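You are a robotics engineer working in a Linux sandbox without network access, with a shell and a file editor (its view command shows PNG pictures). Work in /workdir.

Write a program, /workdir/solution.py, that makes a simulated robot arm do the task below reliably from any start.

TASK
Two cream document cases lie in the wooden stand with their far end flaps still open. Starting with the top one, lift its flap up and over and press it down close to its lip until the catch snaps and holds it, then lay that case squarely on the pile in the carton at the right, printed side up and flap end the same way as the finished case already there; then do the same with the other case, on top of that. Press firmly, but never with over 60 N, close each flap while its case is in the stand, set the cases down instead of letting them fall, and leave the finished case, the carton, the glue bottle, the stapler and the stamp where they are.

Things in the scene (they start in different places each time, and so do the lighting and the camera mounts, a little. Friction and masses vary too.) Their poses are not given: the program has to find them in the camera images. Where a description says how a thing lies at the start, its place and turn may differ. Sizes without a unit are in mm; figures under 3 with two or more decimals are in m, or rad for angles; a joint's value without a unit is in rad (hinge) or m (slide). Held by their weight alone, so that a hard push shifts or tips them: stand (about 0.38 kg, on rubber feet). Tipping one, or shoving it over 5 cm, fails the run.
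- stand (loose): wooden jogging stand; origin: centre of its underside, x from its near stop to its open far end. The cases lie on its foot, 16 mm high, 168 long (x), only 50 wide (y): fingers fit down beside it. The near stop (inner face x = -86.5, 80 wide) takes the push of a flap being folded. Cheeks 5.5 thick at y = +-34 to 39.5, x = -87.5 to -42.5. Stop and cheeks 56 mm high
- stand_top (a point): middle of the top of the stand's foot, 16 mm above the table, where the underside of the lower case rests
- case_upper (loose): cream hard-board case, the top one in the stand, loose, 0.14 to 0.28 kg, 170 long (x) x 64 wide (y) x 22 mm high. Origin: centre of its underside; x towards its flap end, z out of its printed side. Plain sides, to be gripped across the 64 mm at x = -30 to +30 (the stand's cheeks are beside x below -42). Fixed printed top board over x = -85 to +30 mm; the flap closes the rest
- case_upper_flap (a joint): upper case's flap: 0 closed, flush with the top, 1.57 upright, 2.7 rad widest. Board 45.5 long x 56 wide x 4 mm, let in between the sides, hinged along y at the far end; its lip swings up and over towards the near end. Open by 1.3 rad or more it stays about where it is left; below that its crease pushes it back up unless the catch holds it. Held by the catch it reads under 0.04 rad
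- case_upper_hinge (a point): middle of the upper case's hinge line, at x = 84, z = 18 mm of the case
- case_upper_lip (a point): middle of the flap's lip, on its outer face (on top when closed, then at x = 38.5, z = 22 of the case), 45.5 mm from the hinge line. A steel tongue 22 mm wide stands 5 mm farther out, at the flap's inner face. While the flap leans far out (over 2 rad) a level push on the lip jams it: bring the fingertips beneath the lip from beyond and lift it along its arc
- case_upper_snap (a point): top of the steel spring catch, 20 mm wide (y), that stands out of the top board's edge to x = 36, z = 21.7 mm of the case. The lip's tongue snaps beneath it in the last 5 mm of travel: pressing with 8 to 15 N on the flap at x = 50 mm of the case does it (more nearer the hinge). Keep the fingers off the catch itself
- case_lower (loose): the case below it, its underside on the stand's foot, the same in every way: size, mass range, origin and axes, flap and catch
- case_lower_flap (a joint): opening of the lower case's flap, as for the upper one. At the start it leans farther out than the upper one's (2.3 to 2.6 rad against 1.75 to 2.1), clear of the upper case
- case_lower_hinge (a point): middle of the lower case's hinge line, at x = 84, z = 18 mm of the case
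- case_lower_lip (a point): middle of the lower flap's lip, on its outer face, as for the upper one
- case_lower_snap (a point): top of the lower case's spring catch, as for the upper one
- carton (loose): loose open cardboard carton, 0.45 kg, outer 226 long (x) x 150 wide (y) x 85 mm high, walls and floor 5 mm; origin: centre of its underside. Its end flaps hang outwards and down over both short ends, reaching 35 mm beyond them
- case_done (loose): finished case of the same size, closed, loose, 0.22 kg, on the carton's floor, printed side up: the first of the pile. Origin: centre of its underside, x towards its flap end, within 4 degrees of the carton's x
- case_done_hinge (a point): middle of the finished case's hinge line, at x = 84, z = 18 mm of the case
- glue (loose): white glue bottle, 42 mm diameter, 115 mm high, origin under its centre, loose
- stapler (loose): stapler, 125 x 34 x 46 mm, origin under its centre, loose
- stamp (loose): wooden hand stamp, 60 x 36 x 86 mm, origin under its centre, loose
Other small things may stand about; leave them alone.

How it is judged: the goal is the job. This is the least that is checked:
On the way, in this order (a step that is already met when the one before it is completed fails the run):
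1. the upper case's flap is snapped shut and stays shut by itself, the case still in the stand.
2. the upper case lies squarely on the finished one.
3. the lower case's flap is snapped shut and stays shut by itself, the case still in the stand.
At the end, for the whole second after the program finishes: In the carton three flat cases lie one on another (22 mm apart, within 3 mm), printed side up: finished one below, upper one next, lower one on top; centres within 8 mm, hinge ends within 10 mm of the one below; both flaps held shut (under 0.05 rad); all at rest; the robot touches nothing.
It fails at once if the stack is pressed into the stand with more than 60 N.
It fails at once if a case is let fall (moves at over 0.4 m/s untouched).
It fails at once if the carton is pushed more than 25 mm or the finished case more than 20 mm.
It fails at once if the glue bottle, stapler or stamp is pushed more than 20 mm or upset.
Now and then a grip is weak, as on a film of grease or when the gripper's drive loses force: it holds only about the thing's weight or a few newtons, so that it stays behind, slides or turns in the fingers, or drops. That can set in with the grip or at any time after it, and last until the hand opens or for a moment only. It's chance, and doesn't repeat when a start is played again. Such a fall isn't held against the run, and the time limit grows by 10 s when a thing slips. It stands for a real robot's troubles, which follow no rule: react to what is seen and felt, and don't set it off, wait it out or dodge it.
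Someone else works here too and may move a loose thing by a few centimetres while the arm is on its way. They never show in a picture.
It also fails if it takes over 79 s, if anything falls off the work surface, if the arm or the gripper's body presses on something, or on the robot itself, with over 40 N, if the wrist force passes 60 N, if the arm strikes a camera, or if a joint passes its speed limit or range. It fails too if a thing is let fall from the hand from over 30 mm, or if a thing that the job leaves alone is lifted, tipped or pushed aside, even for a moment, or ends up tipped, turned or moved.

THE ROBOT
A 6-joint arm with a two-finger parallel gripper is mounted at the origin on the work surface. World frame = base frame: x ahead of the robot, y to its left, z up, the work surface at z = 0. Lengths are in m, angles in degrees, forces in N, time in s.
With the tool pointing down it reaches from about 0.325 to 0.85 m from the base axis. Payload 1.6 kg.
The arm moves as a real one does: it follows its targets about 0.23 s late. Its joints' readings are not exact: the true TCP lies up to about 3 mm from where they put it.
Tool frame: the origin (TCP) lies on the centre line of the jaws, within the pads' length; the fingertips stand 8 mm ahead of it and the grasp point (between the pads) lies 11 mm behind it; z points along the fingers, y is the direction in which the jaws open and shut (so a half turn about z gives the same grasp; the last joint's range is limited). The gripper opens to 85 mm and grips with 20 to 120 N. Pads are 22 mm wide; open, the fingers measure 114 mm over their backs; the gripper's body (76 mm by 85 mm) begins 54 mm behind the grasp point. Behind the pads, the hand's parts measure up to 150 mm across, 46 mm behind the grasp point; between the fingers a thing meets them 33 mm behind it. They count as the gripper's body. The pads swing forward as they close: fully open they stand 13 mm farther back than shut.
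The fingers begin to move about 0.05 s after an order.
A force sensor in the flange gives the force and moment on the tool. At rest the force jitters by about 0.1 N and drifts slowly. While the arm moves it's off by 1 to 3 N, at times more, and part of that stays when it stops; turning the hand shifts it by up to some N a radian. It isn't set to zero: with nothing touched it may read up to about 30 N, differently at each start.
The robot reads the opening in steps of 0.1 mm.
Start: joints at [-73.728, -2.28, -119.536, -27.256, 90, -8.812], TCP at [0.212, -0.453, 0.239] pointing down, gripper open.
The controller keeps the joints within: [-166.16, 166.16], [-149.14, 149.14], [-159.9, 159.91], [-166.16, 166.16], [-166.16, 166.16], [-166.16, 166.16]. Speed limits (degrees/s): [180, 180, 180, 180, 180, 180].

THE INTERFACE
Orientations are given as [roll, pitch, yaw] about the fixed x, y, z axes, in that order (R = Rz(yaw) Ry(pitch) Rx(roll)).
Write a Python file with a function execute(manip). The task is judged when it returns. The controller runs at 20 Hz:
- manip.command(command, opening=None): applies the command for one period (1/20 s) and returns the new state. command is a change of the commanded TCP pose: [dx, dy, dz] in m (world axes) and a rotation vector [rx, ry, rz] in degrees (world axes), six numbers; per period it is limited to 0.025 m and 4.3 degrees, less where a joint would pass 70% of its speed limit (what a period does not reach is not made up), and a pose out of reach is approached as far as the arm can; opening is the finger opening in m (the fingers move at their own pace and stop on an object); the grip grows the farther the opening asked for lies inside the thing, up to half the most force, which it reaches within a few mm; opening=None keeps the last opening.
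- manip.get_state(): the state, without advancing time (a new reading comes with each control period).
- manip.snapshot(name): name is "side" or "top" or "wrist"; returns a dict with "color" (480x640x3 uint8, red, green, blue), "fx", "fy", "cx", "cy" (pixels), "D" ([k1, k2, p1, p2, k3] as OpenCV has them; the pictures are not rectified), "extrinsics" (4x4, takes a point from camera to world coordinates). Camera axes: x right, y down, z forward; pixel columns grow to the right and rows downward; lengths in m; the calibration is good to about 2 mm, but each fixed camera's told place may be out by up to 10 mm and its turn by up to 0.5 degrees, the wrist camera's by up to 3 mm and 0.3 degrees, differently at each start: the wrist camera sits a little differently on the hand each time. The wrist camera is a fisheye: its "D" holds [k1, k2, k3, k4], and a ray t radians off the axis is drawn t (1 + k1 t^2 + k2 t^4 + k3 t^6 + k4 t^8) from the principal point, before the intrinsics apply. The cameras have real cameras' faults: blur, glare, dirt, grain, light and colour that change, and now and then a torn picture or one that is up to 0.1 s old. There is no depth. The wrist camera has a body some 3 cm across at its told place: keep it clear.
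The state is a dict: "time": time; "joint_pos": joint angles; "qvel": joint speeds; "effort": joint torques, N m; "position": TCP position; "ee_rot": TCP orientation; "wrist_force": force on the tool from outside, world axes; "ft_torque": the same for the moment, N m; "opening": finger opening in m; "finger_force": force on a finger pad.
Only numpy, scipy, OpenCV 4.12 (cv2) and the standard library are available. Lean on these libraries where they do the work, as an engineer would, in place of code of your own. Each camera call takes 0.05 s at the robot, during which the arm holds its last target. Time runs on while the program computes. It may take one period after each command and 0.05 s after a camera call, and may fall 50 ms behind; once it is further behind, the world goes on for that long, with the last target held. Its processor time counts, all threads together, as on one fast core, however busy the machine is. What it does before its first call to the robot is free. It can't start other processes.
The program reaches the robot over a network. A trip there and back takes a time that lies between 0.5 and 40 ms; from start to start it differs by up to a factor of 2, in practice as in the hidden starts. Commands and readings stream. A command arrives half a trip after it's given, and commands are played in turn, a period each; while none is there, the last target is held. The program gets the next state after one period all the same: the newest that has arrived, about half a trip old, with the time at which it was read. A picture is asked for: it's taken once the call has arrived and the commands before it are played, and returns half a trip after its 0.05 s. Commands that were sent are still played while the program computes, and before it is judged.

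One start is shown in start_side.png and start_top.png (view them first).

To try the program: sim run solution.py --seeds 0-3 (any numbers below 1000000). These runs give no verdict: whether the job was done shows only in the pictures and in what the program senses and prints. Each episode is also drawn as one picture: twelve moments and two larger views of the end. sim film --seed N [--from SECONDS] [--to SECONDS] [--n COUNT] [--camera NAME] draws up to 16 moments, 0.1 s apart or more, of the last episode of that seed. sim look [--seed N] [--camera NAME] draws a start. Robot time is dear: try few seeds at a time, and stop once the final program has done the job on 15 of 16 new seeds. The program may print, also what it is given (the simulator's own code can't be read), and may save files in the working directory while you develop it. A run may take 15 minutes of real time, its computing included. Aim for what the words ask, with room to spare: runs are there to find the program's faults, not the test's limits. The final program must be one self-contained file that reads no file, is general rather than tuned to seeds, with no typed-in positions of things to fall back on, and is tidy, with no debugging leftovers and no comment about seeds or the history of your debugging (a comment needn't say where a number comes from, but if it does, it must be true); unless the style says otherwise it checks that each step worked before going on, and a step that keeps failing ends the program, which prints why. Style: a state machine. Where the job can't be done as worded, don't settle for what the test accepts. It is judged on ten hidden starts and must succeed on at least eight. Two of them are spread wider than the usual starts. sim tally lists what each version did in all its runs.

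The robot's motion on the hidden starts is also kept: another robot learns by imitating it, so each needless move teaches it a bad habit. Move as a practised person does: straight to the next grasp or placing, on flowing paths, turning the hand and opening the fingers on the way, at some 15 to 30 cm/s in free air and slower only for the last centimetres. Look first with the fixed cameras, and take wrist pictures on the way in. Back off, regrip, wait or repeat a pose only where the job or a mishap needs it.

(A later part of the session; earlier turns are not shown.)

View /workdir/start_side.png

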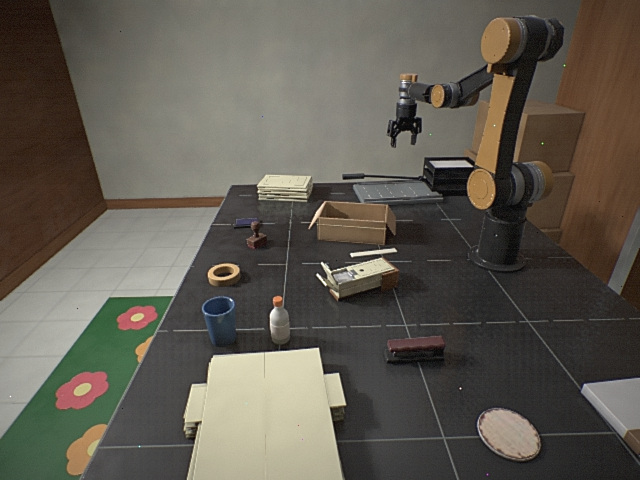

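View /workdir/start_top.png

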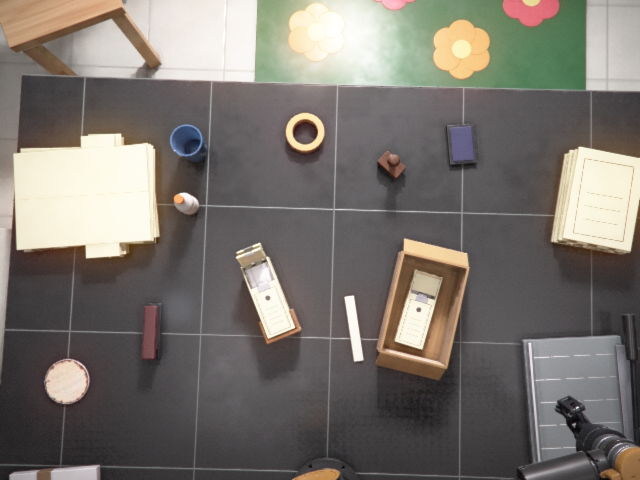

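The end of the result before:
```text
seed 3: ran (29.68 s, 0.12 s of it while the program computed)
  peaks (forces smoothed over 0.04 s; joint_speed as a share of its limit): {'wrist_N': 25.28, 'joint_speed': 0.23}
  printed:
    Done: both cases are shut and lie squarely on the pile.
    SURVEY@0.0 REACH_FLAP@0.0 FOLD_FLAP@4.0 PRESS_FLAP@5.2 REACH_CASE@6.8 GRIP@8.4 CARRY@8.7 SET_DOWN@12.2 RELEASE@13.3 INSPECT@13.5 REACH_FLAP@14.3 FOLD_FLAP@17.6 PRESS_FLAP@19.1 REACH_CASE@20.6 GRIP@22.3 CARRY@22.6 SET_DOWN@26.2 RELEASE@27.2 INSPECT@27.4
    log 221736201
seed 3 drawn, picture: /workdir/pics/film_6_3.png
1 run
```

View /workdir/pics/film_6_3.png

```bash
cd /workdir; python3 dev/show.py 221736201 ev; python3 dev/show.py 221736201 6.7 13.8;python3 dev/show.py 221736201 17.3 19.4; python3 dev/show.py 221736201 pics
```

View /workdir/pics/a.png

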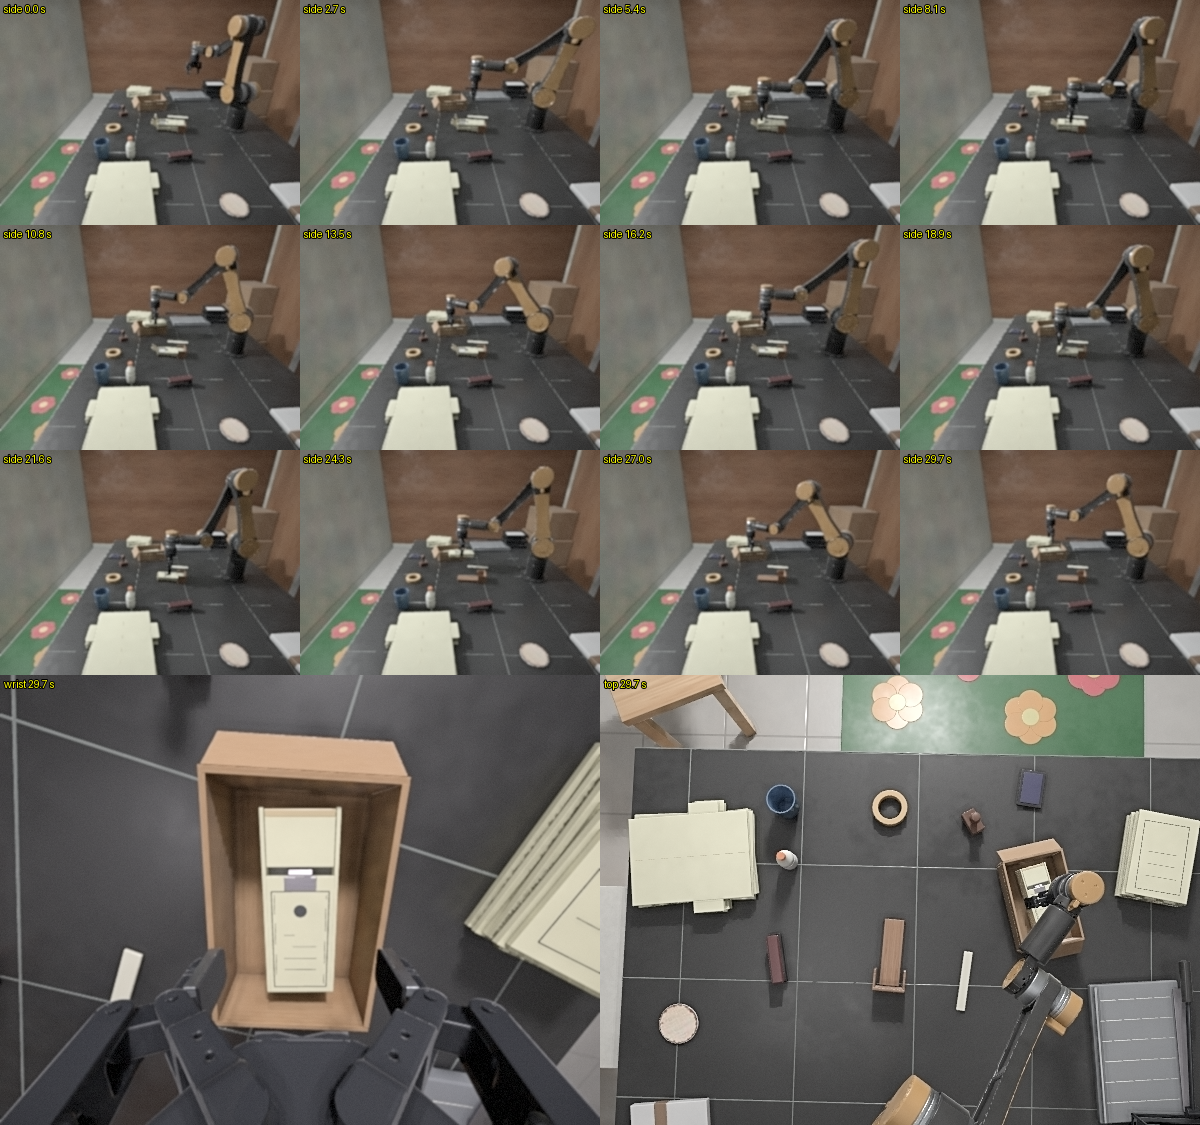

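```text
1 0.17 SURVEY carton [ 569.1 -312.8   -0.     0.     0.    14.1] 0.93 0.17 hand [ 211.5 -451.5  237.6]
1 0.17 SURVEY shut [ 573.9 -316.5    5.     0.     0.    17.2] 1.00 0.19 hand [ 211.5 -451.5  237.6]
1 0.17 SURVEY case [433.3  51.9  41.3   0.    0.   -3.6] 1.00 0.17 hand [ 211.5 -451.5  237.6]
2 2.77 REACH_FLAP case [430.1  60.1  41.8  -0.    0.   -3.2] 0.94 0.21 hand [416.  -28.4 180.7]
3 3.12 REACH_FLAP case [432.   59.2  45.   -0.    0.   -3.5] 0.90 0.18 hand [455.7  30.5 170.9]
4 3.46 REACH_FLAP case [429.   60.1  41.2  -0.    0.   -3.6] 0.86 0.35 hand [504.6  54.8 160.7]
5 7.66 REACH_CASE case [428.5  59.9  39.9  -0.    0.   -3.8] 0.87 0.20 hand [446.2  60.   79.6]
6 8.86 CARRY shut [429.5  60.   39.7   0.1   0.2  -3.8] 0.86 0.16 hand [430.4  59.2  52.6]
7 9.55 CARRY shut [431.9  50.5  94.9   0.3   0.3  -2.9] 0.86 0.16 hand [434.9  43.9 111.8]
8 10.24 CARRY shut [483.6 -78.9 109.7   0.2   0.    4.3] 0.86 0.17 hand [488.6 -90.8 122.1]
9 10.68 CARRY shut [ 520.  -172.7  109.6    0.1    0.     9.6] 0.86 0.17 hand [ 525.1 -184.5  122. ]
9 10.68 CARRY carton [ 563.6 -303.8   -0.    -0.    -0.    13.7] 0.82 0.30 hand [ 525.1 -184.5  122. ]
9 10.68 CARRY shut [ 568.7 -305.6    6.    -0.    -0.    16.9] 0.83 0.19 hand [ 525.1 -184.5  122. ]
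10 11.03 CARRY shut [ 545.4 -242.1  109.3   -0.     0.2   13.4] 0.82 0.17 hand [ 550.8 -253.2  121.9]
10 11.03 CARRY carton [ 564.  -303.6   -0.2   -0.    -0.    13.8] 0.82 0.26 hand [ 550.8 -253.2  121.9]
11 11.38 CARRY shut [ 563.  -294.   100.7   -0.     0.4   16.3] 0.86 0.16 hand [ 565.2 -297.8  110.8]
11 11.38 CARRY carton [ 563.6 -302.7    0.4   -0.     0.    13.7] 0.97 0.18 hand [ 565.2 -297.8  110.8]
12 11.72 CARRY shut [ 568.1 -304.1   90.1   -0.1    0.2   17. ] 0.86 0.16 hand [ 569.6 -305.3   99.5]
12 11.72 CARRY carton [ 563.7 -302.6    0.7   -0.     0.    13.8] 1.00 0.17 hand [ 569.6 -305.3   99.5]
13 14.42 INSPECT carton [ 563.7 -302.5    1.1   -0.     0.    13.8] 1.00 0.17 hand [ 568.9 -304.6  126.7]
13 14.42 INSPECT carton [ 563.7 -302.5    1.1   -0.    -0.    13.8] 1.00 0.17 hand [ 568.9 -304.6  126.7]
13 14.42 INSPECT shut [ 568.2 -304.6   27.9    0.    -0.    17.1] 0.92 0.12 hand [ 568.9 -304.6  126.7]
13 14.42 INSPECT shut [ 568.3 -304.4   28.4    0.5   -0.3   17. ] 0.92 0.12 hand [ 568.9 -304.6  126.7]
14 16.06 REACH_FLAP case [429.2  61.7  17.7  -0.    0.   -3.3] 0.58 0.30 hand [479.9 -20.6 166.7]
15 16.41 REACH_FLAP case [428.3  60.2  19.5  -0.   -0.   -3.4] 0.85 0.17 hand [479.4  38.8 165.5]
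16 16.76 REACH_FLAP case [427.3  60.6  19.2  -0.    0.   -3.7] 0.87 0.23 hand [520.   55.7 159.3]
17 21.45 REACH_CASE case [427.5  60.5  17.8  -0.    0.   -3.7] 0.87 0.21 hand [444.1  60.5  57.6]
18 22.74 CARRY shut [428.5  60.1  17.8   0.1   0.2  -3.7] 0.84 0.18 hand [428.7  59.4  23.6]
19 23.43 CARRY shut [427.4  58.8  77.7   0.1   0.4  -3.4] 0.84 0.18 hand [428.7  55.4  90.4]
20 24.13 CARRY shut [470.5 -49.6 110.5   0.3   0.1   2.7] 0.84 0.19 hand [475.7 -63.5 116. ]
21 24.68 CARRY shut [ 515.2 -164.8  109.8    0.2    0.1    9.2] 0.84 0.19 hand [ 520.6 -178.7  115.2]
21 24.68 CARRY carton [ 563.8 -303.9    0.    -0.     0.    13.3] 0.62 0.31 hand [ 520.6 -178.7  115.2]
21 24.68 CARRY shut [ 568.2 -305.4   27.7    0.     0.    16.7] 0.77 0.19 hand [ 520.6 -178.7  115.2]
22 25.02 CARRY shut [ 543.2 -237.3  109.5    0.1    0.1   13.3] 0.80 0.20 hand [ 547.8 -248.9  115. ]
22 25.02 CARRY carton [ 563.9 -303.6    0.2   -0.     0.    13.8] 0.73 0.28 hand [ 547.8 -248.9  115. ]
23 25.37 CARRY shut [ 562.3 -293.2  104.1   -0.1    0.4   16.3] 0.84 0.18 hand [ 563.9 -296.5  109.1]
23 25.37 CARRY carton [ 563.7 -302.6    0.5   -0.     0.    13.7] 1.00 0.18 hand [ 563.9 -296.5  109.1]
24 25.71 CARRY shut [ 567.  -302.    97.9   -0.1    0.2   16.9] 0.84 0.18 hand [ 568.  -303.4  100.5]
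24 25.71 CARRY carton [ 563.7 -302.6    0.7   -0.     0.    13.8] 1.00 0.17 hand [ 568.  -303.4  100.5]
25 26.06 CARRY shut [ 568.5 -304.7   71.7   -0.1    0.1   17. ] 0.84 0.18 hand [ 568.9 -305.2   73.4]
25 26.06 CARRY carton [ 563.8 -302.7    0.7   -0.     0.    13.8] 0.99 0.17 hand [ 568.9 -305.2   73.4]
26 28.31 INSPECT carton [ 563.6 -302.5    1.    -0.     0.    13.8] 1.00 0.17 hand [ 568.7 -305.3  137. ]
26 28.31 INSPECT carton [ 563.6 -302.5    1.    -0.     0.    13.8] 1.00 0.17 hand [ 568.7 -305.3  137. ]
26 28.31 INSPECT shut [ 568.  -304.3   49.9    0.    -0.    17.1] 0.92 0.12 hand [ 568.7 -305.3  137. ]
26 28.31 INSPECT shut [ 568.1 -304.2   50.2    0.4   -0.2   17. ] 0.92 0.12 hand [ 568.7 -305.3  137. ]
6.71 PRESS_FLAP cmd [489.6  56.2  62.9] pos [491.5  56.9  67.2] F [0. 0. 0.] o 0.0 ff 10.9
6.76 PRESS_FLAP cmd [489.6  56.2  67.2] pos [491.7  56.9  67.1] F [-0.   0.3  1.5] o 0.0 ff 11.6
6.81 REACH_CASE cmd [489.6  56.2  68.3] pos [491.8  56.9  67.1] F [-0.4  0.3  3. ] o 0.0 ff 12.3
6.86 REACH_CASE cmd [489.5  56.2  70.7] pos [491.9  56.9  67.1] F [-0.5  0.1  2.3] o 0.0 ff 12.1
6.91 REACH_CASE cmd [488.6  56.3  74.9] pos [491.7  56.9  67.3] F [ 6.7 -0.4 -5.2] o 0.0 ff 8.3
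6.96 REACH_CASE cmd [485.7  56.4  78.7] pos [491.1  56.8  67.5] F [  7.4   0.1 -11.8] o 0.0 ff 5.1
7.01 REACH_CASE cmd [480.9  56.7  80.6] pos [490.1  56.8  67.8] F [  6.6  -0.3 -20.4] o 0.0 ff 1.0
7.06 REACH_CASE cmd [474.   57.2  80.6] pos [488.6  55.9  68.7] F [  5.7  -0.5 -22.6] o 0.0 ff 0.0
7.11 REACH_CASE cmd [466.5  57.6  80.4] pos [487.3  56.   71.1] F [  6.1  -0.1 -22.7] o 0.6 ff 0.0
7.16 REACH_CASE cmd [459.   58.1  80.1] pos [485.3  56.2  73.8] F [  5.8  -0.4 -22.3] o 7.1 ff 0.0
7.21 REACH_CASE cmd [451.5  58.5  79.9] pos [481.9  56.4  76. ] F [  6.1   0.2 -22.1] o 14.5 ff 0.0
7.26 REACH_CASE cmd [446.6  58.8  79.7] pos [477.2  56.6  77.4] F [  5.9  -0.5 -22.2] o 22.0 ff 0.0
7.31 REACH_CASE cmd [444.2  59.   79.6] pos [471.3  56.8  78. ] F [  5.2  -1.  -22.8] o 29.6 ff 0.0
7.36 REACH_CASE cmd [444.2  59.   79.6] pos [465.3  57.1  78.5] F [  5.1  -0.6 -22.3] o 37.0 ff 0.0
7.41 REACH_CASE cmd [444.2  59.   79.6] pos [459.6  57.4  78.7] F [  5.2  -0.2 -22.7] o 44.5 ff 0.0
7.46 REACH_CASE cmd [444.2  59.   79.6] pos [454.8  57.9  78.9] F [  4.6  -0.3 -22.2] o 51.9 ff 0.0
7.51 REACH_CASE cmd [444.2  59.   79.6] pos [451.3  58.6  79.1] F [  5.6  -0.5 -22.6] o 59.3 ff 0.0
7.56 REACH_CASE cmd [444.2  59.   79.6] pos [448.9  59.8  79.3] F [  5.6  -0.7 -22.4] o 66.6 ff 0.0
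7.71 REACH_CASE cmd [440.6  59.2  79.5] pos [445.5  60.   79.7] F [  5.3  -0.2 -21.9] o 78.0 ff 0.0
7.76 REACH_CASE cmd [437.3  59.4  79. ] pos [445.   59.9  79.7] F [  5.3  -0.3 -22.1] o 78.0 ff 0.0
7.81 REACH_CASE cmd [433.5  59.6  77.3] pos [444.4  59.8  79.8] F [  5.3  -0.9 -22. ] o 78.0 ff 0.0
7.86 REACH_CASE cmd [430.4  59.8  73.5] pos [443.3  59.7  79.8] F [  5.3  -0.7 -21.9] o 78.0 ff 0.0
7.91 REACH_CASE cmd [429.3  59.9  69.4] pos [441.5  59.6  79.6] F [  5.3  -0.5 -21.7] o 78.0 ff 0.0
7.96 REACH_CASE cmd [429.1  59.9  65.7] pos [439.3  59.6  78.9] F [  5.3  -0.4 -21.4] o 78.0 ff 0.0
8.01 REACH_CASE cmd [429.1  59.9  62.2] pos [436.9  59.6  77.7] F [  5.1  -0.6 -21.5] o 78.0 ff 0.0
8.06 REACH_CASE cmd [429.1  59.9  58.7] pos [435.   59.9  75.9] F [  5.3  -0.4 -21.4] o 78.0 ff 0.0
8.11 REACH_CASE cmd [429.1  59.9  55.2] pos [433.3  60.1  73.2] F [  5.3  -0.8 -20.9] o 78.0 ff 0.0
8.16 REACH_CASE cmd [429.1  59.9  52.2] pos [432.   60.1  70.1] F [  4.9  -0.6 -22.1] o 78.0 ff 0.0
8.21 REACH_CASE cmd [429.1  59.9  51. ] pos [431.1  60.1  66.9] F [  4.2  -0.8 -22.4] o 78.0 ff 0.0
8.26 REACH_CASE cmd [429.   59.9  50.7] pos [430.5  60.2  63.6] F [  4.    0.3 -21.5] o 78.0 ff 0.0
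8.31 REACH_CASE cmd [429.   59.9  50.7] pos [430.   60.2  60.4] F [  4.8  -0.4 -21.5] o 78.0 ff 0.0
8.36 REACH_CASE cmd [429.   59.9  50.7] pos [429.7  60.1  57.7] F [  5.4  -0.4 -21.9] o 78.0 ff 0.0
8.41 REACH_CASE cmd [429.   59.9  50.7] pos [429.4  60.   55.6] F [  5.2  -1.  -22. ] o 78.0 ff 0.0
8.46 GRIP cmd [429.   59.9  50.7] pos [429.3  59.9  54.1] F [  4.8  -0.3 -21.8] o 78.0 ff 0.0
8.51 GRIP cmd [429.   59.9  50.7] pos [429.3  59.7  53.1] F [  5.1  -0.6 -22.2] o 77.4 ff 0.0
8.56 GRIP cmd [429.   59.9  50.7] pos [429.3  59.6  52.4] F [  5.4  -0.1 -22.4] o 71.2 ff 0.0
8.61 GRIP cmd [429.   59.9  50.7] pos [429.3  59.2  52. ] F [  4.4   3.8 -19.7] o 64.1 ff 1.8
8.66 GRIP cmd [429.   59.9  50.7] pos [430.1  59.2  52.6] F [  2.5   0.1 -13.4] o 62.2 ff 67.4
8.71 GRIP cmd [429.   59.9  50.7] pos [430.2  59.2  52.6] F [  2.9  -0.4 -12. ] o 62.2 ff 67.6
8.76 CARRY cmd [429.   59.9  53.5] pos [430.3  59.2  52.5] F [  2.2  -0.3 -11.3] o 62.2 ff 67.7
8.91 CARRY cmd [429.   59.9  62. ] pos [430.2  59.3  52.6] F [  6.1  -0.2 -17.4] o 62.2 ff 67.0
8.96 CARRY cmd [429.   59.9  69.2] pos [429.8  59.2  52.6] F [  6.6  -0.1 -19.5] o 62.2 ff 66.8
9.01 CARRY cmd [429.   59.9  77.2] pos [428.8  59.2  52.8] F [  5.2  -0.5 -26. ] o 62.2 ff 66.2
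9.06 CARRY cmd [429.1  59.9  85.2] pos [428.1  59.4  54.8] F [  7.7   0.2 -26.1] o 62.2 ff 66.1
9.11 CARRY cmd [429.3  59.3  93.5] pos [427.6  59.4  58.4] F [  7.7  -0.2 -26.7] o 62.2 ff 66.1
9.16 CARRY cmd [430.   57.4 101.8] pos [427.5  59.4  63.4] F [  6.9  -0.4 -25.6] o 62.2 ff 66.1
9.21 CARRY cmd [431.2  54.2 108.8] pos [427.6  59.4  69.3] F [  5.6  -0.3 -25. ] o 62.2 ff 66.1
9.26 CARRY cmd [433.   49.6 114.8] pos [427.6  59.4  75.9] F [  4.4  -0.1 -25.3] o 62.2 ff 66.1
9.31 CARRY cmd [435.2  43.8 119. ] pos [427.9  59.4  83. ] F [  4.3  -1.3 -24.4] o 62.2 ff 66.1
9.36 CARRY cmd [438.   36.8 121.8] pos [428.6  58.9  90.2] F [  4.1   0.3 -24.2] o 62.2 ff 66.2
9.41 CARRY cmd [441.2  28.3 123.3] pos [429.7  56.6  97. ] F [  4.3   0.1 -24.3] o 62.2 ff 66.2
9.46 CARRY cmd [448.5   9.3 123.5] pos [431.1  53.3 103.1] F [  4.5  -0.  -24.2] o 62.2 ff 66.2
9.60 CARRY cmd [456.4 -10.5 123.2] pos [438.   36.2 115. ] F [  5.   -0.5 -23.5] o 62.2 ff 66.2
9.65 CARRY cmd [460.7 -21.5 123. ] pos [440.7  28.6 117.3] F [  4.5  -0.5 -24.3] o 62.2 ff 66.2
9.70 CARRY cmd [465.1 -32.5 122.9] pos [443.3  21.1 118.9] F [  3.7  -0.6 -24.7] o 62.2 ff 66.2
9.75 CARRY cmd [469.3 -43.5 122.8] pos [446.9  13.6 120.4] F [  6.2   4.5 -23.7] o 62.2 ff 66.2
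9.80 CARRY cmd [473.6 -54.4 122.7] pos [450.9   3.9 121.3] F [  4.3   0.9 -23.8] o 62.2 ff 66.2
9.85 CARRY cmd [477.8 -65.4 122.7] pos [455.1  -6.2 121.7] F [  5.2  -0.9 -24. ] o 62.2 ff 66.2
9.90 CARRY cmd [482.1 -76.3 122.7] pos [459.3 -16.6 122. ] F [  4.9  -0.6 -23.8] o 62.2 ff 66.2
9.95 CARRY cmd [486.3 -87.2 122.7] pos [463.5 -27.3 122.1] F [  5.1  -0.3 -24.3] o 62.2 ff 66.2
10.00 CARRY cmd [490.5 -98.2 122.6] pos [467.8 -38.  122.1] F [  4.7  -0.3 -25.9] o 62.2 ff 66.2
10.05 CARRY cmd [ 494.7 -109.1  122.6] pos [472.  -48.8 122.2] F [  5.1   0.8 -25.6] o 62.2 ff 66.2
10.10 CARRY cmd [ 498.9 -120.   122.6] pos [476.3 -59.6 122.2] F [  5.3   0.6 -24.8] o 62.2 ff 66.2
10.15 CARRY cmd [ 506.5 -139.7  122.6] pos [480.6 -70.5 122.2] F [  4.5   0.  -25.2] o 62.2 ff 66.2
10.29 CARRY cmd [ 514.  -159.4  122.6] pos [ 493.3 -102.9  122.2] F [  5.4  -1.8 -23.6] o 62.2 ff 66.2
10.34 CARRY cmd [ 518.2 -170.3  122.6] pos [ 496.7 -114.9  122.4] F [  3.7  -4.6 -25. ] o 62.2 ff 66.2
10.39 CARRY cmd [ 522.4 -181.2  122.5] pos [ 500.  -123.9  122.2] F [  4.2   1.2 -25.1] o 62.2 ff 66.3
10.44 CARRY cmd [ 526.6 -192.1  122.5] pos [ 504.1 -132.9  122.1] F [  2.9  -0.5 -25.9] o 62.2 ff 66.2
10.49 CARRY cmd [ 530.8 -203.1  122.5] pos [ 508.6 -142.7  122.1] F [  2.7  -0.1 -23.8] o 62.2 ff 66.3
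10.54 CARRY cmd [ 535.  -214.   122.5] pos [ 512.9 -153.4  122.1] F [  4.6   0.2 -23.5] o 62.2 ff 66.3
10.59 CARRY cmd [ 542.5 -233.6  122.5] pos [ 517.1 -164.2  122.1] F [  4.3  -0.6 -24.9] o 62.2 ff 66.3
10.73 CARRY cmd [ 548.2 -249.8  122.5] pos [ 529.8 -196.6  122.2] F [  6.6  -0.1 -26. ] o 62.2 ff 66.3
10.78 CARRY cmd [ 551.2 -258.4  122.5] pos [ 533.1 -208.3  122.3] F [  4.1  -0.9 -25.5] o 62.2 ff 66.3
10.83 CARRY cmd [ 554.7 -267.8  122.5] pos [ 536.  -217.7  122.1] F [  3.5   0.9 -24.8] o 62.2 ff 66.3
10.88 CARRY cmd [ 558.2 -277.3  122.5] pos [ 539.5 -226.4  121.9] F [  4.4   0.3 -25.6] o 62.2 ff 66.3
10.93 CARRY cmd [ 563.7 -291.8  120.9] pos [ 543.1 -235.2  121.9] F [  4.6  -0.5 -24.1] o 62.2 ff 66.3
11.08 CARRY cmd [ 567.7 -301.9  113.6] pos [ 554.3 -263.2  121.6] F [  5.2   0.3 -25.8] o 62.2 ff 66.3
11.13 CARRY cmd [ 568.6 -304.1  109.3] pos [ 556.4 -272.6  121.3] F [  5.2  -1.3 -25.4] o 62.2 ff 66.3
11.18 CARRY cmd [ 568.9 -304.9  107.1] pos [ 558.6 -279.7  120.6] F [  5.2   1.  -24.3] o 62.2 ff 66.3
11.23 CARRY cmd [ 568.9 -304.7  107.1] pos [ 560.9 -285.9  118.8] F [  4.2  -0.4 -23.3] o 62.2 ff 66.3
11.28 CARRY cmd [ 568.8 -304.6  107.1] pos [ 562.8 -291.1  116. ] F [  4.5  -1.1 -25. ] o 62.2 ff 66.3
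11.43 CARRY cmd [ 569.1 -305.3  104. ] pos [ 566.2 -299.9  109.5] F [  4.5  -0.4 -24.8] o 62.2 ff 66.3
11.48 CARRY cmd [ 569.4 -305.7  100.6] pos [ 567.  -301.4  108.7] F [  3.7  -0.5 -25.2] o 62.2 ff 66.3
11.53 CARRY cmd [ 569.5 -306.1   95.7] pos [ 567.7 -302.4  108. ] F [  4.   -0.1 -24.2] o 62.2 ff 66.3
11.58 CARRY cmd [ 569.5 -306.1   89.7] pos [ 568.2 -303.3  107. ] F [  4.   -0.1 -23.8] o 62.2 ff 66.3
11.63 CARRY cmd [ 569.5 -306.    78.9] pos [ 568.7 -304.   105.1] F [  4.4  -0.8 -23.7] o 62.2 ff 66.3
11.78 CARRY cmd [ 569.5 -305.9   68.5] pos [ 570.2 -305.9   95.1] F [  4.5  -1.1 -24.4] o 62.2 ff 66.3
11.82 CARRY cmd [ 569.5 -305.8   63.8] pos [ 570.2 -306.1   90.6] F [  4.6  -0.5 -25.4] o 62.2 ff 66.3
11.88 CARRY cmd [ 569.5 -305.8   59.8] pos [ 570.3 -306.2   86.4] F [  5.2  -0.4 -23.9] o 62.2 ff 66.3
11.93 CARRY cmd [ 569.5 -305.7   56.5] pos [ 570.3 -306.2   81.5] F [  5.2  -0.3 -23.7] o 62.2 ff 66.3
11.97 CARRY cmd [ 569.5 -305.7   53.7] pos [ 570.1 -306.1   76.2] F [  4.5  -0.4 -25.3] o 62.2 ff 66.3
12.03 CARRY cmd [ 569.5 -305.7   51.1] pos [ 569.9 -305.9   71.1] F [  4.7  -0.9 -25. ] o 62.2 ff 66.3
12.07 CARRY cmd [ 569.5 -305.7   48.6] pos [ 569.7 -305.8   66.6] F [  4.8  -1.3 -25.2] o 62.2 ff 66.3
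12.12 CARRY cmd [ 569.5 -305.7   46.2] pos [ 569.7 -305.8   62.6] F [  4.7  -0.3 -24.3] o 62.2 ff 66.3
12.18 CARRY cmd [ 569.5 -305.7   44.3] pos [ 569.7 -305.7   59.1] F [  4.8  -0.6 -23.8] o 62.2 ff 66.3
12.22 CARRY cmd [ 569.5 -305.7   43.3] pos [ 569.7 -305.7   55.9] F [  4.   -0.7 -23.9] o 62.2 ff 66.3
12.28 SET_DOWN cmd [ 569.5 -305.7   43.3] pos [ 569.6 -305.7   53. ] F [  4.5  -0.5 -23.9] o 62.2 ff 66.3
12.32 SET_DOWN cmd [ 569.5 -305.7   43.3] pos [ 569.6 -305.6   50.5] F [  4.9  -0.6 -24.5] o 62.2 ff 66.3
12.38 SET_DOWN cmd [ 569.5 -305.7   43.3] pos [ 569.5 -305.6   48.4] F [  4.1  -0.4 -24.4] o 62.2 ff 66.3
12.43 SET_DOWN cmd [ 569.5 -305.7   43.3] pos [ 569.5 -305.6   46.8] F [  4.6  -1.  -24.7] o 62.2 ff 66.3
12.47 SET_DOWN cmd [ 569.5 -305.7   43.3] pos [ 569.5 -305.5   45.8] F [  4.2  -0.8 -24.7] o 62.2 ff 66.3
12.53 SET_DOWN cmd [ 569.5 -305.7   43.3] pos [ 569.6 -305.6   45.1] F [  4.2  -0.5 -24.5] o 62.2 ff 66.3
12.57 SET_DOWN cmd [ 569.5 -305.7   43.1] pos [ 569.6 -305.6   44.7] F [  4.7  -0.2 -24.4] o 62.2 ff 66.3
12.62 SET_DOWN cmd [ 569.5 -305.7   42.7] pos [ 569.6 -305.6   44.4] F [  4.5  -0.8 -24.7] o 62.2 ff 66.3
12.68 SET_DOWN cmd [ 569.5 -305.7   42.4] pos [ 569.6 -305.6   44.2] F [  4.7  -0.4 -24.6] o 62.2 ff 66.3
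12.72 SET_DOWN cmd [ 569.5 -305.7   42.2] pos [ 569.6 -305.6   43.9] F [  4.6  -0.4 -24.5] o 62.2 ff 66.3
12.78 SET_DOWN cmd [ 569.5 -305.7   41.9] pos [ 569.6 -305.6   43.7] F [  4.7  -0.6 -24.5] o 62.2 ff 66.3
12.82 SET_DOWN cmd [ 569.5 -305.7   41.7] pos [ 569.6 -305.6   43.4] F [  4.5  -0.6 -24.4] o 62.2 ff 66.3
12.88 SET_DOWN cmd [ 569.5 -305.7   41.4] pos [ 569.5 -305.6   43.1] F [  4.4  -0.4 -24.4] o 62.2 ff 66.3
12.93 SET_DOWN cmd [ 569.5 -305.7   41.1] pos [ 569.5 -305.5   42.9] F [  4.6  -0.5 -24.8] o 62.2 ff 66.3
12.97 SET_DOWN cmd [ 569.5 -305.7   40.9] pos [ 569.5 -305.6   42.6] F [  4.8  -0.4 -24.6] o 62.2 ff 66.3
13.03 SET_DOWN cmd [ 569.5 -305.7   40.6] pos [ 569.5 -305.5   42.3] F [  4.8  -0.5 -24.5] o 62.2 ff 66.3
13.07 SET_DOWN cmd [ 569.5 -305.7   40.3] pos [ 569.5 -305.5   42.1] F [  4.3  -0.7 -24.7] o 62.2 ff 66.3
13.12 SET_DOWN cmd [ 569.5 -305.7   40.1] pos [ 569.5 -305.5   41.8] F [  3.6  -0.5 -22.6] o 62.2 ff 66.6
13.18 SET_DOWN cmd [ 569.5 -305.7   39.8] pos [ 569.7 -305.6   41.8] F [  4.2  -0.2 -21.7] o 62.2 ff 66.6
13.22 SET_DOWN cmd [ 569.5 -305.7   39.8] pos [ 569.8 -305.6   41.8] F [  3.5  -0.2 -19.6] o 62.2 ff 66.8
13.28 SET_DOWN cmd [ 569.5 -305.7   39.6] pos [ 570.  -305.7   41.8] F [  2.6  -0.7 -17.8] o 62.2 ff 67.0
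13.32 SET_DOWN cmd [ 569.5 -305.7   41.8] pos [ 570.1 -305.7   41.7] F [  2.6   0.2 -15.8] o 62.2 ff 67.2
13.38 RELEASE cmd [ 569.3 -305.1   41.8] pos [ 570.2 -305.7   41.7] F [  2.8  -0.  -14.4] o 62.2 ff 67.4
13.43 RELEASE cmd [ 569.2 -304.8   41.8] pos [ 570.2 -305.7   41.7] F [  4.2  -0.6 -21.9] o 62.8 ff 47.5
13.47 RELEASE cmd [ 569.2 -304.6   41.8] pos [ 570.  -305.6   41.4] F [  4.4  -0.7 -21.6] o 68.6 ff 0.0
13.53 RELEASE cmd [ 569.2 -304.6   41.8] pos [ 569.8 -305.5   41.2] F [  4.6  -0.5 -22.4] o 69.5 ff 0.0
13.57 INSPECT cmd [ 569.2 -304.6   42.9] pos [ 569.6 -305.3   40.9] F [  4.3  -0.3 -22.4] o 69.5 ff 0.0
13.62 INSPECT cmd [ 569.2 -304.6   45.3] pos [ 569.3 -305.1   40.6] F [  4.8  -0.9 -22.3] o 69.5 ff 0.0
13.68 INSPECT cmd [ 569.2 -304.6   49.6] pos [ 568.9 -304.9   40.4] F [  4.7  -0.6 -22.4] o 69.5 ff 0.0
13.72 INSPECT cmd [ 569.2 -304.6   54.8] pos [ 568.8 -304.8   40.8] F [  4.4  -0.5 -22.5] o 69.5 ff 0.0
13.78 INSPECT cmd [ 569.2 -304.6   61. ] pos [ 568.7 -304.7   42. ] F [  4.4  -1.1 -21.9] o 69.5 ff 0.0
17.31 REACH_FLAP cmd [573.5  51.6  66.8] pos [572.4  52.2 105.1] F [0. 0. 0.] o 0.1 ff 0.0
17.36 REACH_FLAP cmd [573.5  51.6  59.8] pos [573.6  52.2  98.6] F [-0.3 -0.7  0.9] o 0.0 ff 0.0
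17.41 REACH_FLAP cmd [573.5  51.6  53.8] pos [574.1  52.2  91.7] F [-0.4 -0.6  0.3] o 0.0 ff 0.0
17.46 REACH_FLAP cmd [573.5  51.6  49.4] pos [574.4  52.1  84.7] F [-0.6 -0.5 -0. ] o 0.0 ff 0.0
17.51 REACH_FLAP cmd [573.5  51.6  47.1] pos [574.6  52.1  77.7] F [-0.3 -0.2 -0.4] o 0.0 ff 0.0
17.56 REACH_FLAP cmd [573.5  51.6  46. ] pos [574.6  52.1  71. ] F [-1.2  0.1  0.9] o 0.0 ff 0.0
17.61 FOLD_FLAP cmd [572.7  51.6  46.8] pos [574.6  52.1  65. ] F [-1.1  0.5  0.7] o 0.0 ff 0.0
17.66 FOLD_FLAP cmd [571.   51.7  48.5] pos [574.5  52.1  60. ] F [-0.2 -0.7  0.3] o 0.0 ff 0.0
17.71 FOLD_FLAP cmd [568.4  51.9  51.3] pos [574.2  52.1  56. ] F [0.5 0.6 0.7] o 0.0 ff 0.0
17.76 FOLD_FLAP cmd [565.7  52.   54.3] pos [573.7  52.1  53.3] F [0.5 0.1 0.3] o 0.0 ff 0.0
17.81 FOLD_FLAP cmd [563.2  52.2  57.5] pos [572.8  52.1  52. ] F [-0.4  0.5  0.3] o 0.0 ff 0.0
17.86 FOLD_FLAP cmd [561.   52.3  60.8] pos [571.4  52.2  51.2] F [-0.4  0.6  0.3] o 0.0 ff 0.0
17.91 FOLD_FLAP cmd [558.5  52.5  63.9] pos [569.3  52.3  51.2] F [-1.   0.1 -0.7] o 0.0 ff 0.0
17.96 FOLD_FLAP cmd [555.7  52.7  66.8] pos [567.6  52.4  52.9] F [-0.7 -0.1  0.2] o 0.0 ff 0.0
18.01 FOLD_FLAP cmd [552.8  52.8  69.5] pos [565.8  52.5  55.4] F [-0.1 -0.4  0. ] o 0.0 ff 0.0
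18.06 FOLD_FLAP cmd [549.6  53.   71.9] pos [563.6  52.5  58.1] F [-0.4 -0.  -0.3] o 0.0 ff 0.0
18.11 FOLD_FLAP cmd [546.1  53.3  73.9] pos [561.3  52.7  60.9] F [-0.5 -0.7 -0.5] o 0.0 ff 0.1
18.16 FOLD_FLAP cmd [542.5  53.5  75.5] pos [558.8  52.8  63.7] F [ 0.5 -1.1  0.3] o 0.0 ff 0.1
18.21 FOLD_FLAP cmd [538.6  53.7  76.6] pos [556.   52.9  66.4] F [ 1.1 -0.3  0.5] o 0.0 ff 0.3
18.26 FOLD_FLAP cmd [534.7  54.   77.4] pos [553.1  53.   69. ] F [ 1.1  0.6 -0.2] o 0.0 ff 0.3
18.31 FOLD_FLAP cmd [530.8  54.2  77.8] pos [549.9  53.2  71.2] F [0.8 0.7 0.9] o 0.0 ff 0.3
18.36 FOLD_FLAP cmd [526.8  54.5  77.9] pos [546.5  53.3  73.1] F [0.6 0.8 0.5] o 0.0 ff 0.3
18.41 FOLD_FLAP cmd [522.8  54.7  78. ] pos [543.1  53.5  74.8] F [ 0.9 -0.   2.3] o 0.0 ff 0.7
18.46 FOLD_FLAP cmd [518.8  55.   77.8] pos [539.2  53.8  75.9] F [1.  0.7 1.3] o 0.0 ff 0.6
18.51 FOLD_FLAP cmd [514.8  55.2  77.1] pos [535.2  54.   76.5] F [ 1.8 -0.2  2.1] o 0.0 ff 0.5
18.56 FOLD_FLAP cmd [511.   55.4  76. ] pos [531.3  54.2  77. ] F [1.1 0.6 1.1] o 0.0 ff 0.4
18.61 FOLD_FLAP cmd [507.3  55.7  74.5] pos [527.4  54.3  77.3] F [1.3 0.7 1.3] o 0.0 ff 0.4
18.66 FOLD_FLAP cmd [503.8  55.9  72.6] pos [523.5  54.5  77.3] F [0.4 1.  1.6] o 0.0 ff 0.5
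18.71 FOLD_FLAP cmd [500.5  56.1  70.3] pos [519.8  54.7  77.1] F [0.5 0.5 0.9] o 0.0 ff 0.5
18.76 FOLD_FLAP cmd [497.5  56.3  67.7] pos [515.9  55.   76.4] F [0.2 0.2 1.4] o 0.0 ff 0.5
18.81 FOLD_FLAP cmd [494.8  56.4  64.7] pos [512.2  55.2  75.3] F [0.3 0.1 1.7] o 0.0 ff 0.6
18.86 FOLD_FLAP cmd [492.5  56.6  61.5] pos [508.6  55.5  73.9] F [0.  0.6 2.2] o 0.0 ff 0.6
18.91 FOLD_FLAP cmd [490.6  56.7  58. ] pos [505.2  55.7  72. ] F [0.9 0.3 2.3] o 0.0 ff 0.6
18.96 FOLD_FLAP cmd [489.   56.8  54.4] pos [502.1  55.9  70.4] F [0.9 0.4 1.8] o 0.0 ff 0.6
19.01 FOLD_FLAP cmd [487.9  56.9  51.6] pos [499.5  56.   68.4] F [-0.5 -0.   2.9] o 0.0 ff 0.7
19.06 FOLD_FLAP cmd [487.5  56.9  50.5] pos [496.9  56.2  65.7] F [-0.3 -0.2  3.5] o 0.0 ff 0.8
19.11 FOLD_FLAP cmd [487.4  56.9  50.3] pos [494.5  56.5  62.5] F [-1.3  0.2  3.1] o -0.0 ff 0.9
19.16 PRESS_FLAP cmd [487.4  56.9  50.3] pos [492.3  56.6  59.3] F [-1.   0.   2.1] o -0.0 ff 0.9
19.21 PRESS_FLAP cmd [487.4  56.9  50.3] pos [490.7  56.8  56.7] F [ 0.1 -0.1  2.1] o 0.0 ff 0.8
19.26 PRESS_FLAP cmd [487.4  56.9  50.3] pos [489.6  56.8  54.8] F [ 0.3 -0.2  2.3] o 0.0 ff 0.7
19.31 PRESS_FLAP cmd [487.4  56.9  50.3] pos [489.1  56.8  53.5] F [ 1.3 -0.2  1.3] o -0.0 ff 0.7
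19.36 PRESS_FLAP cmd [487.4  56.9  50.3] pos [488.7  56.8  52.6] F [ 1.1 -0.7  1.8] o 0.0 ff 0.7
```

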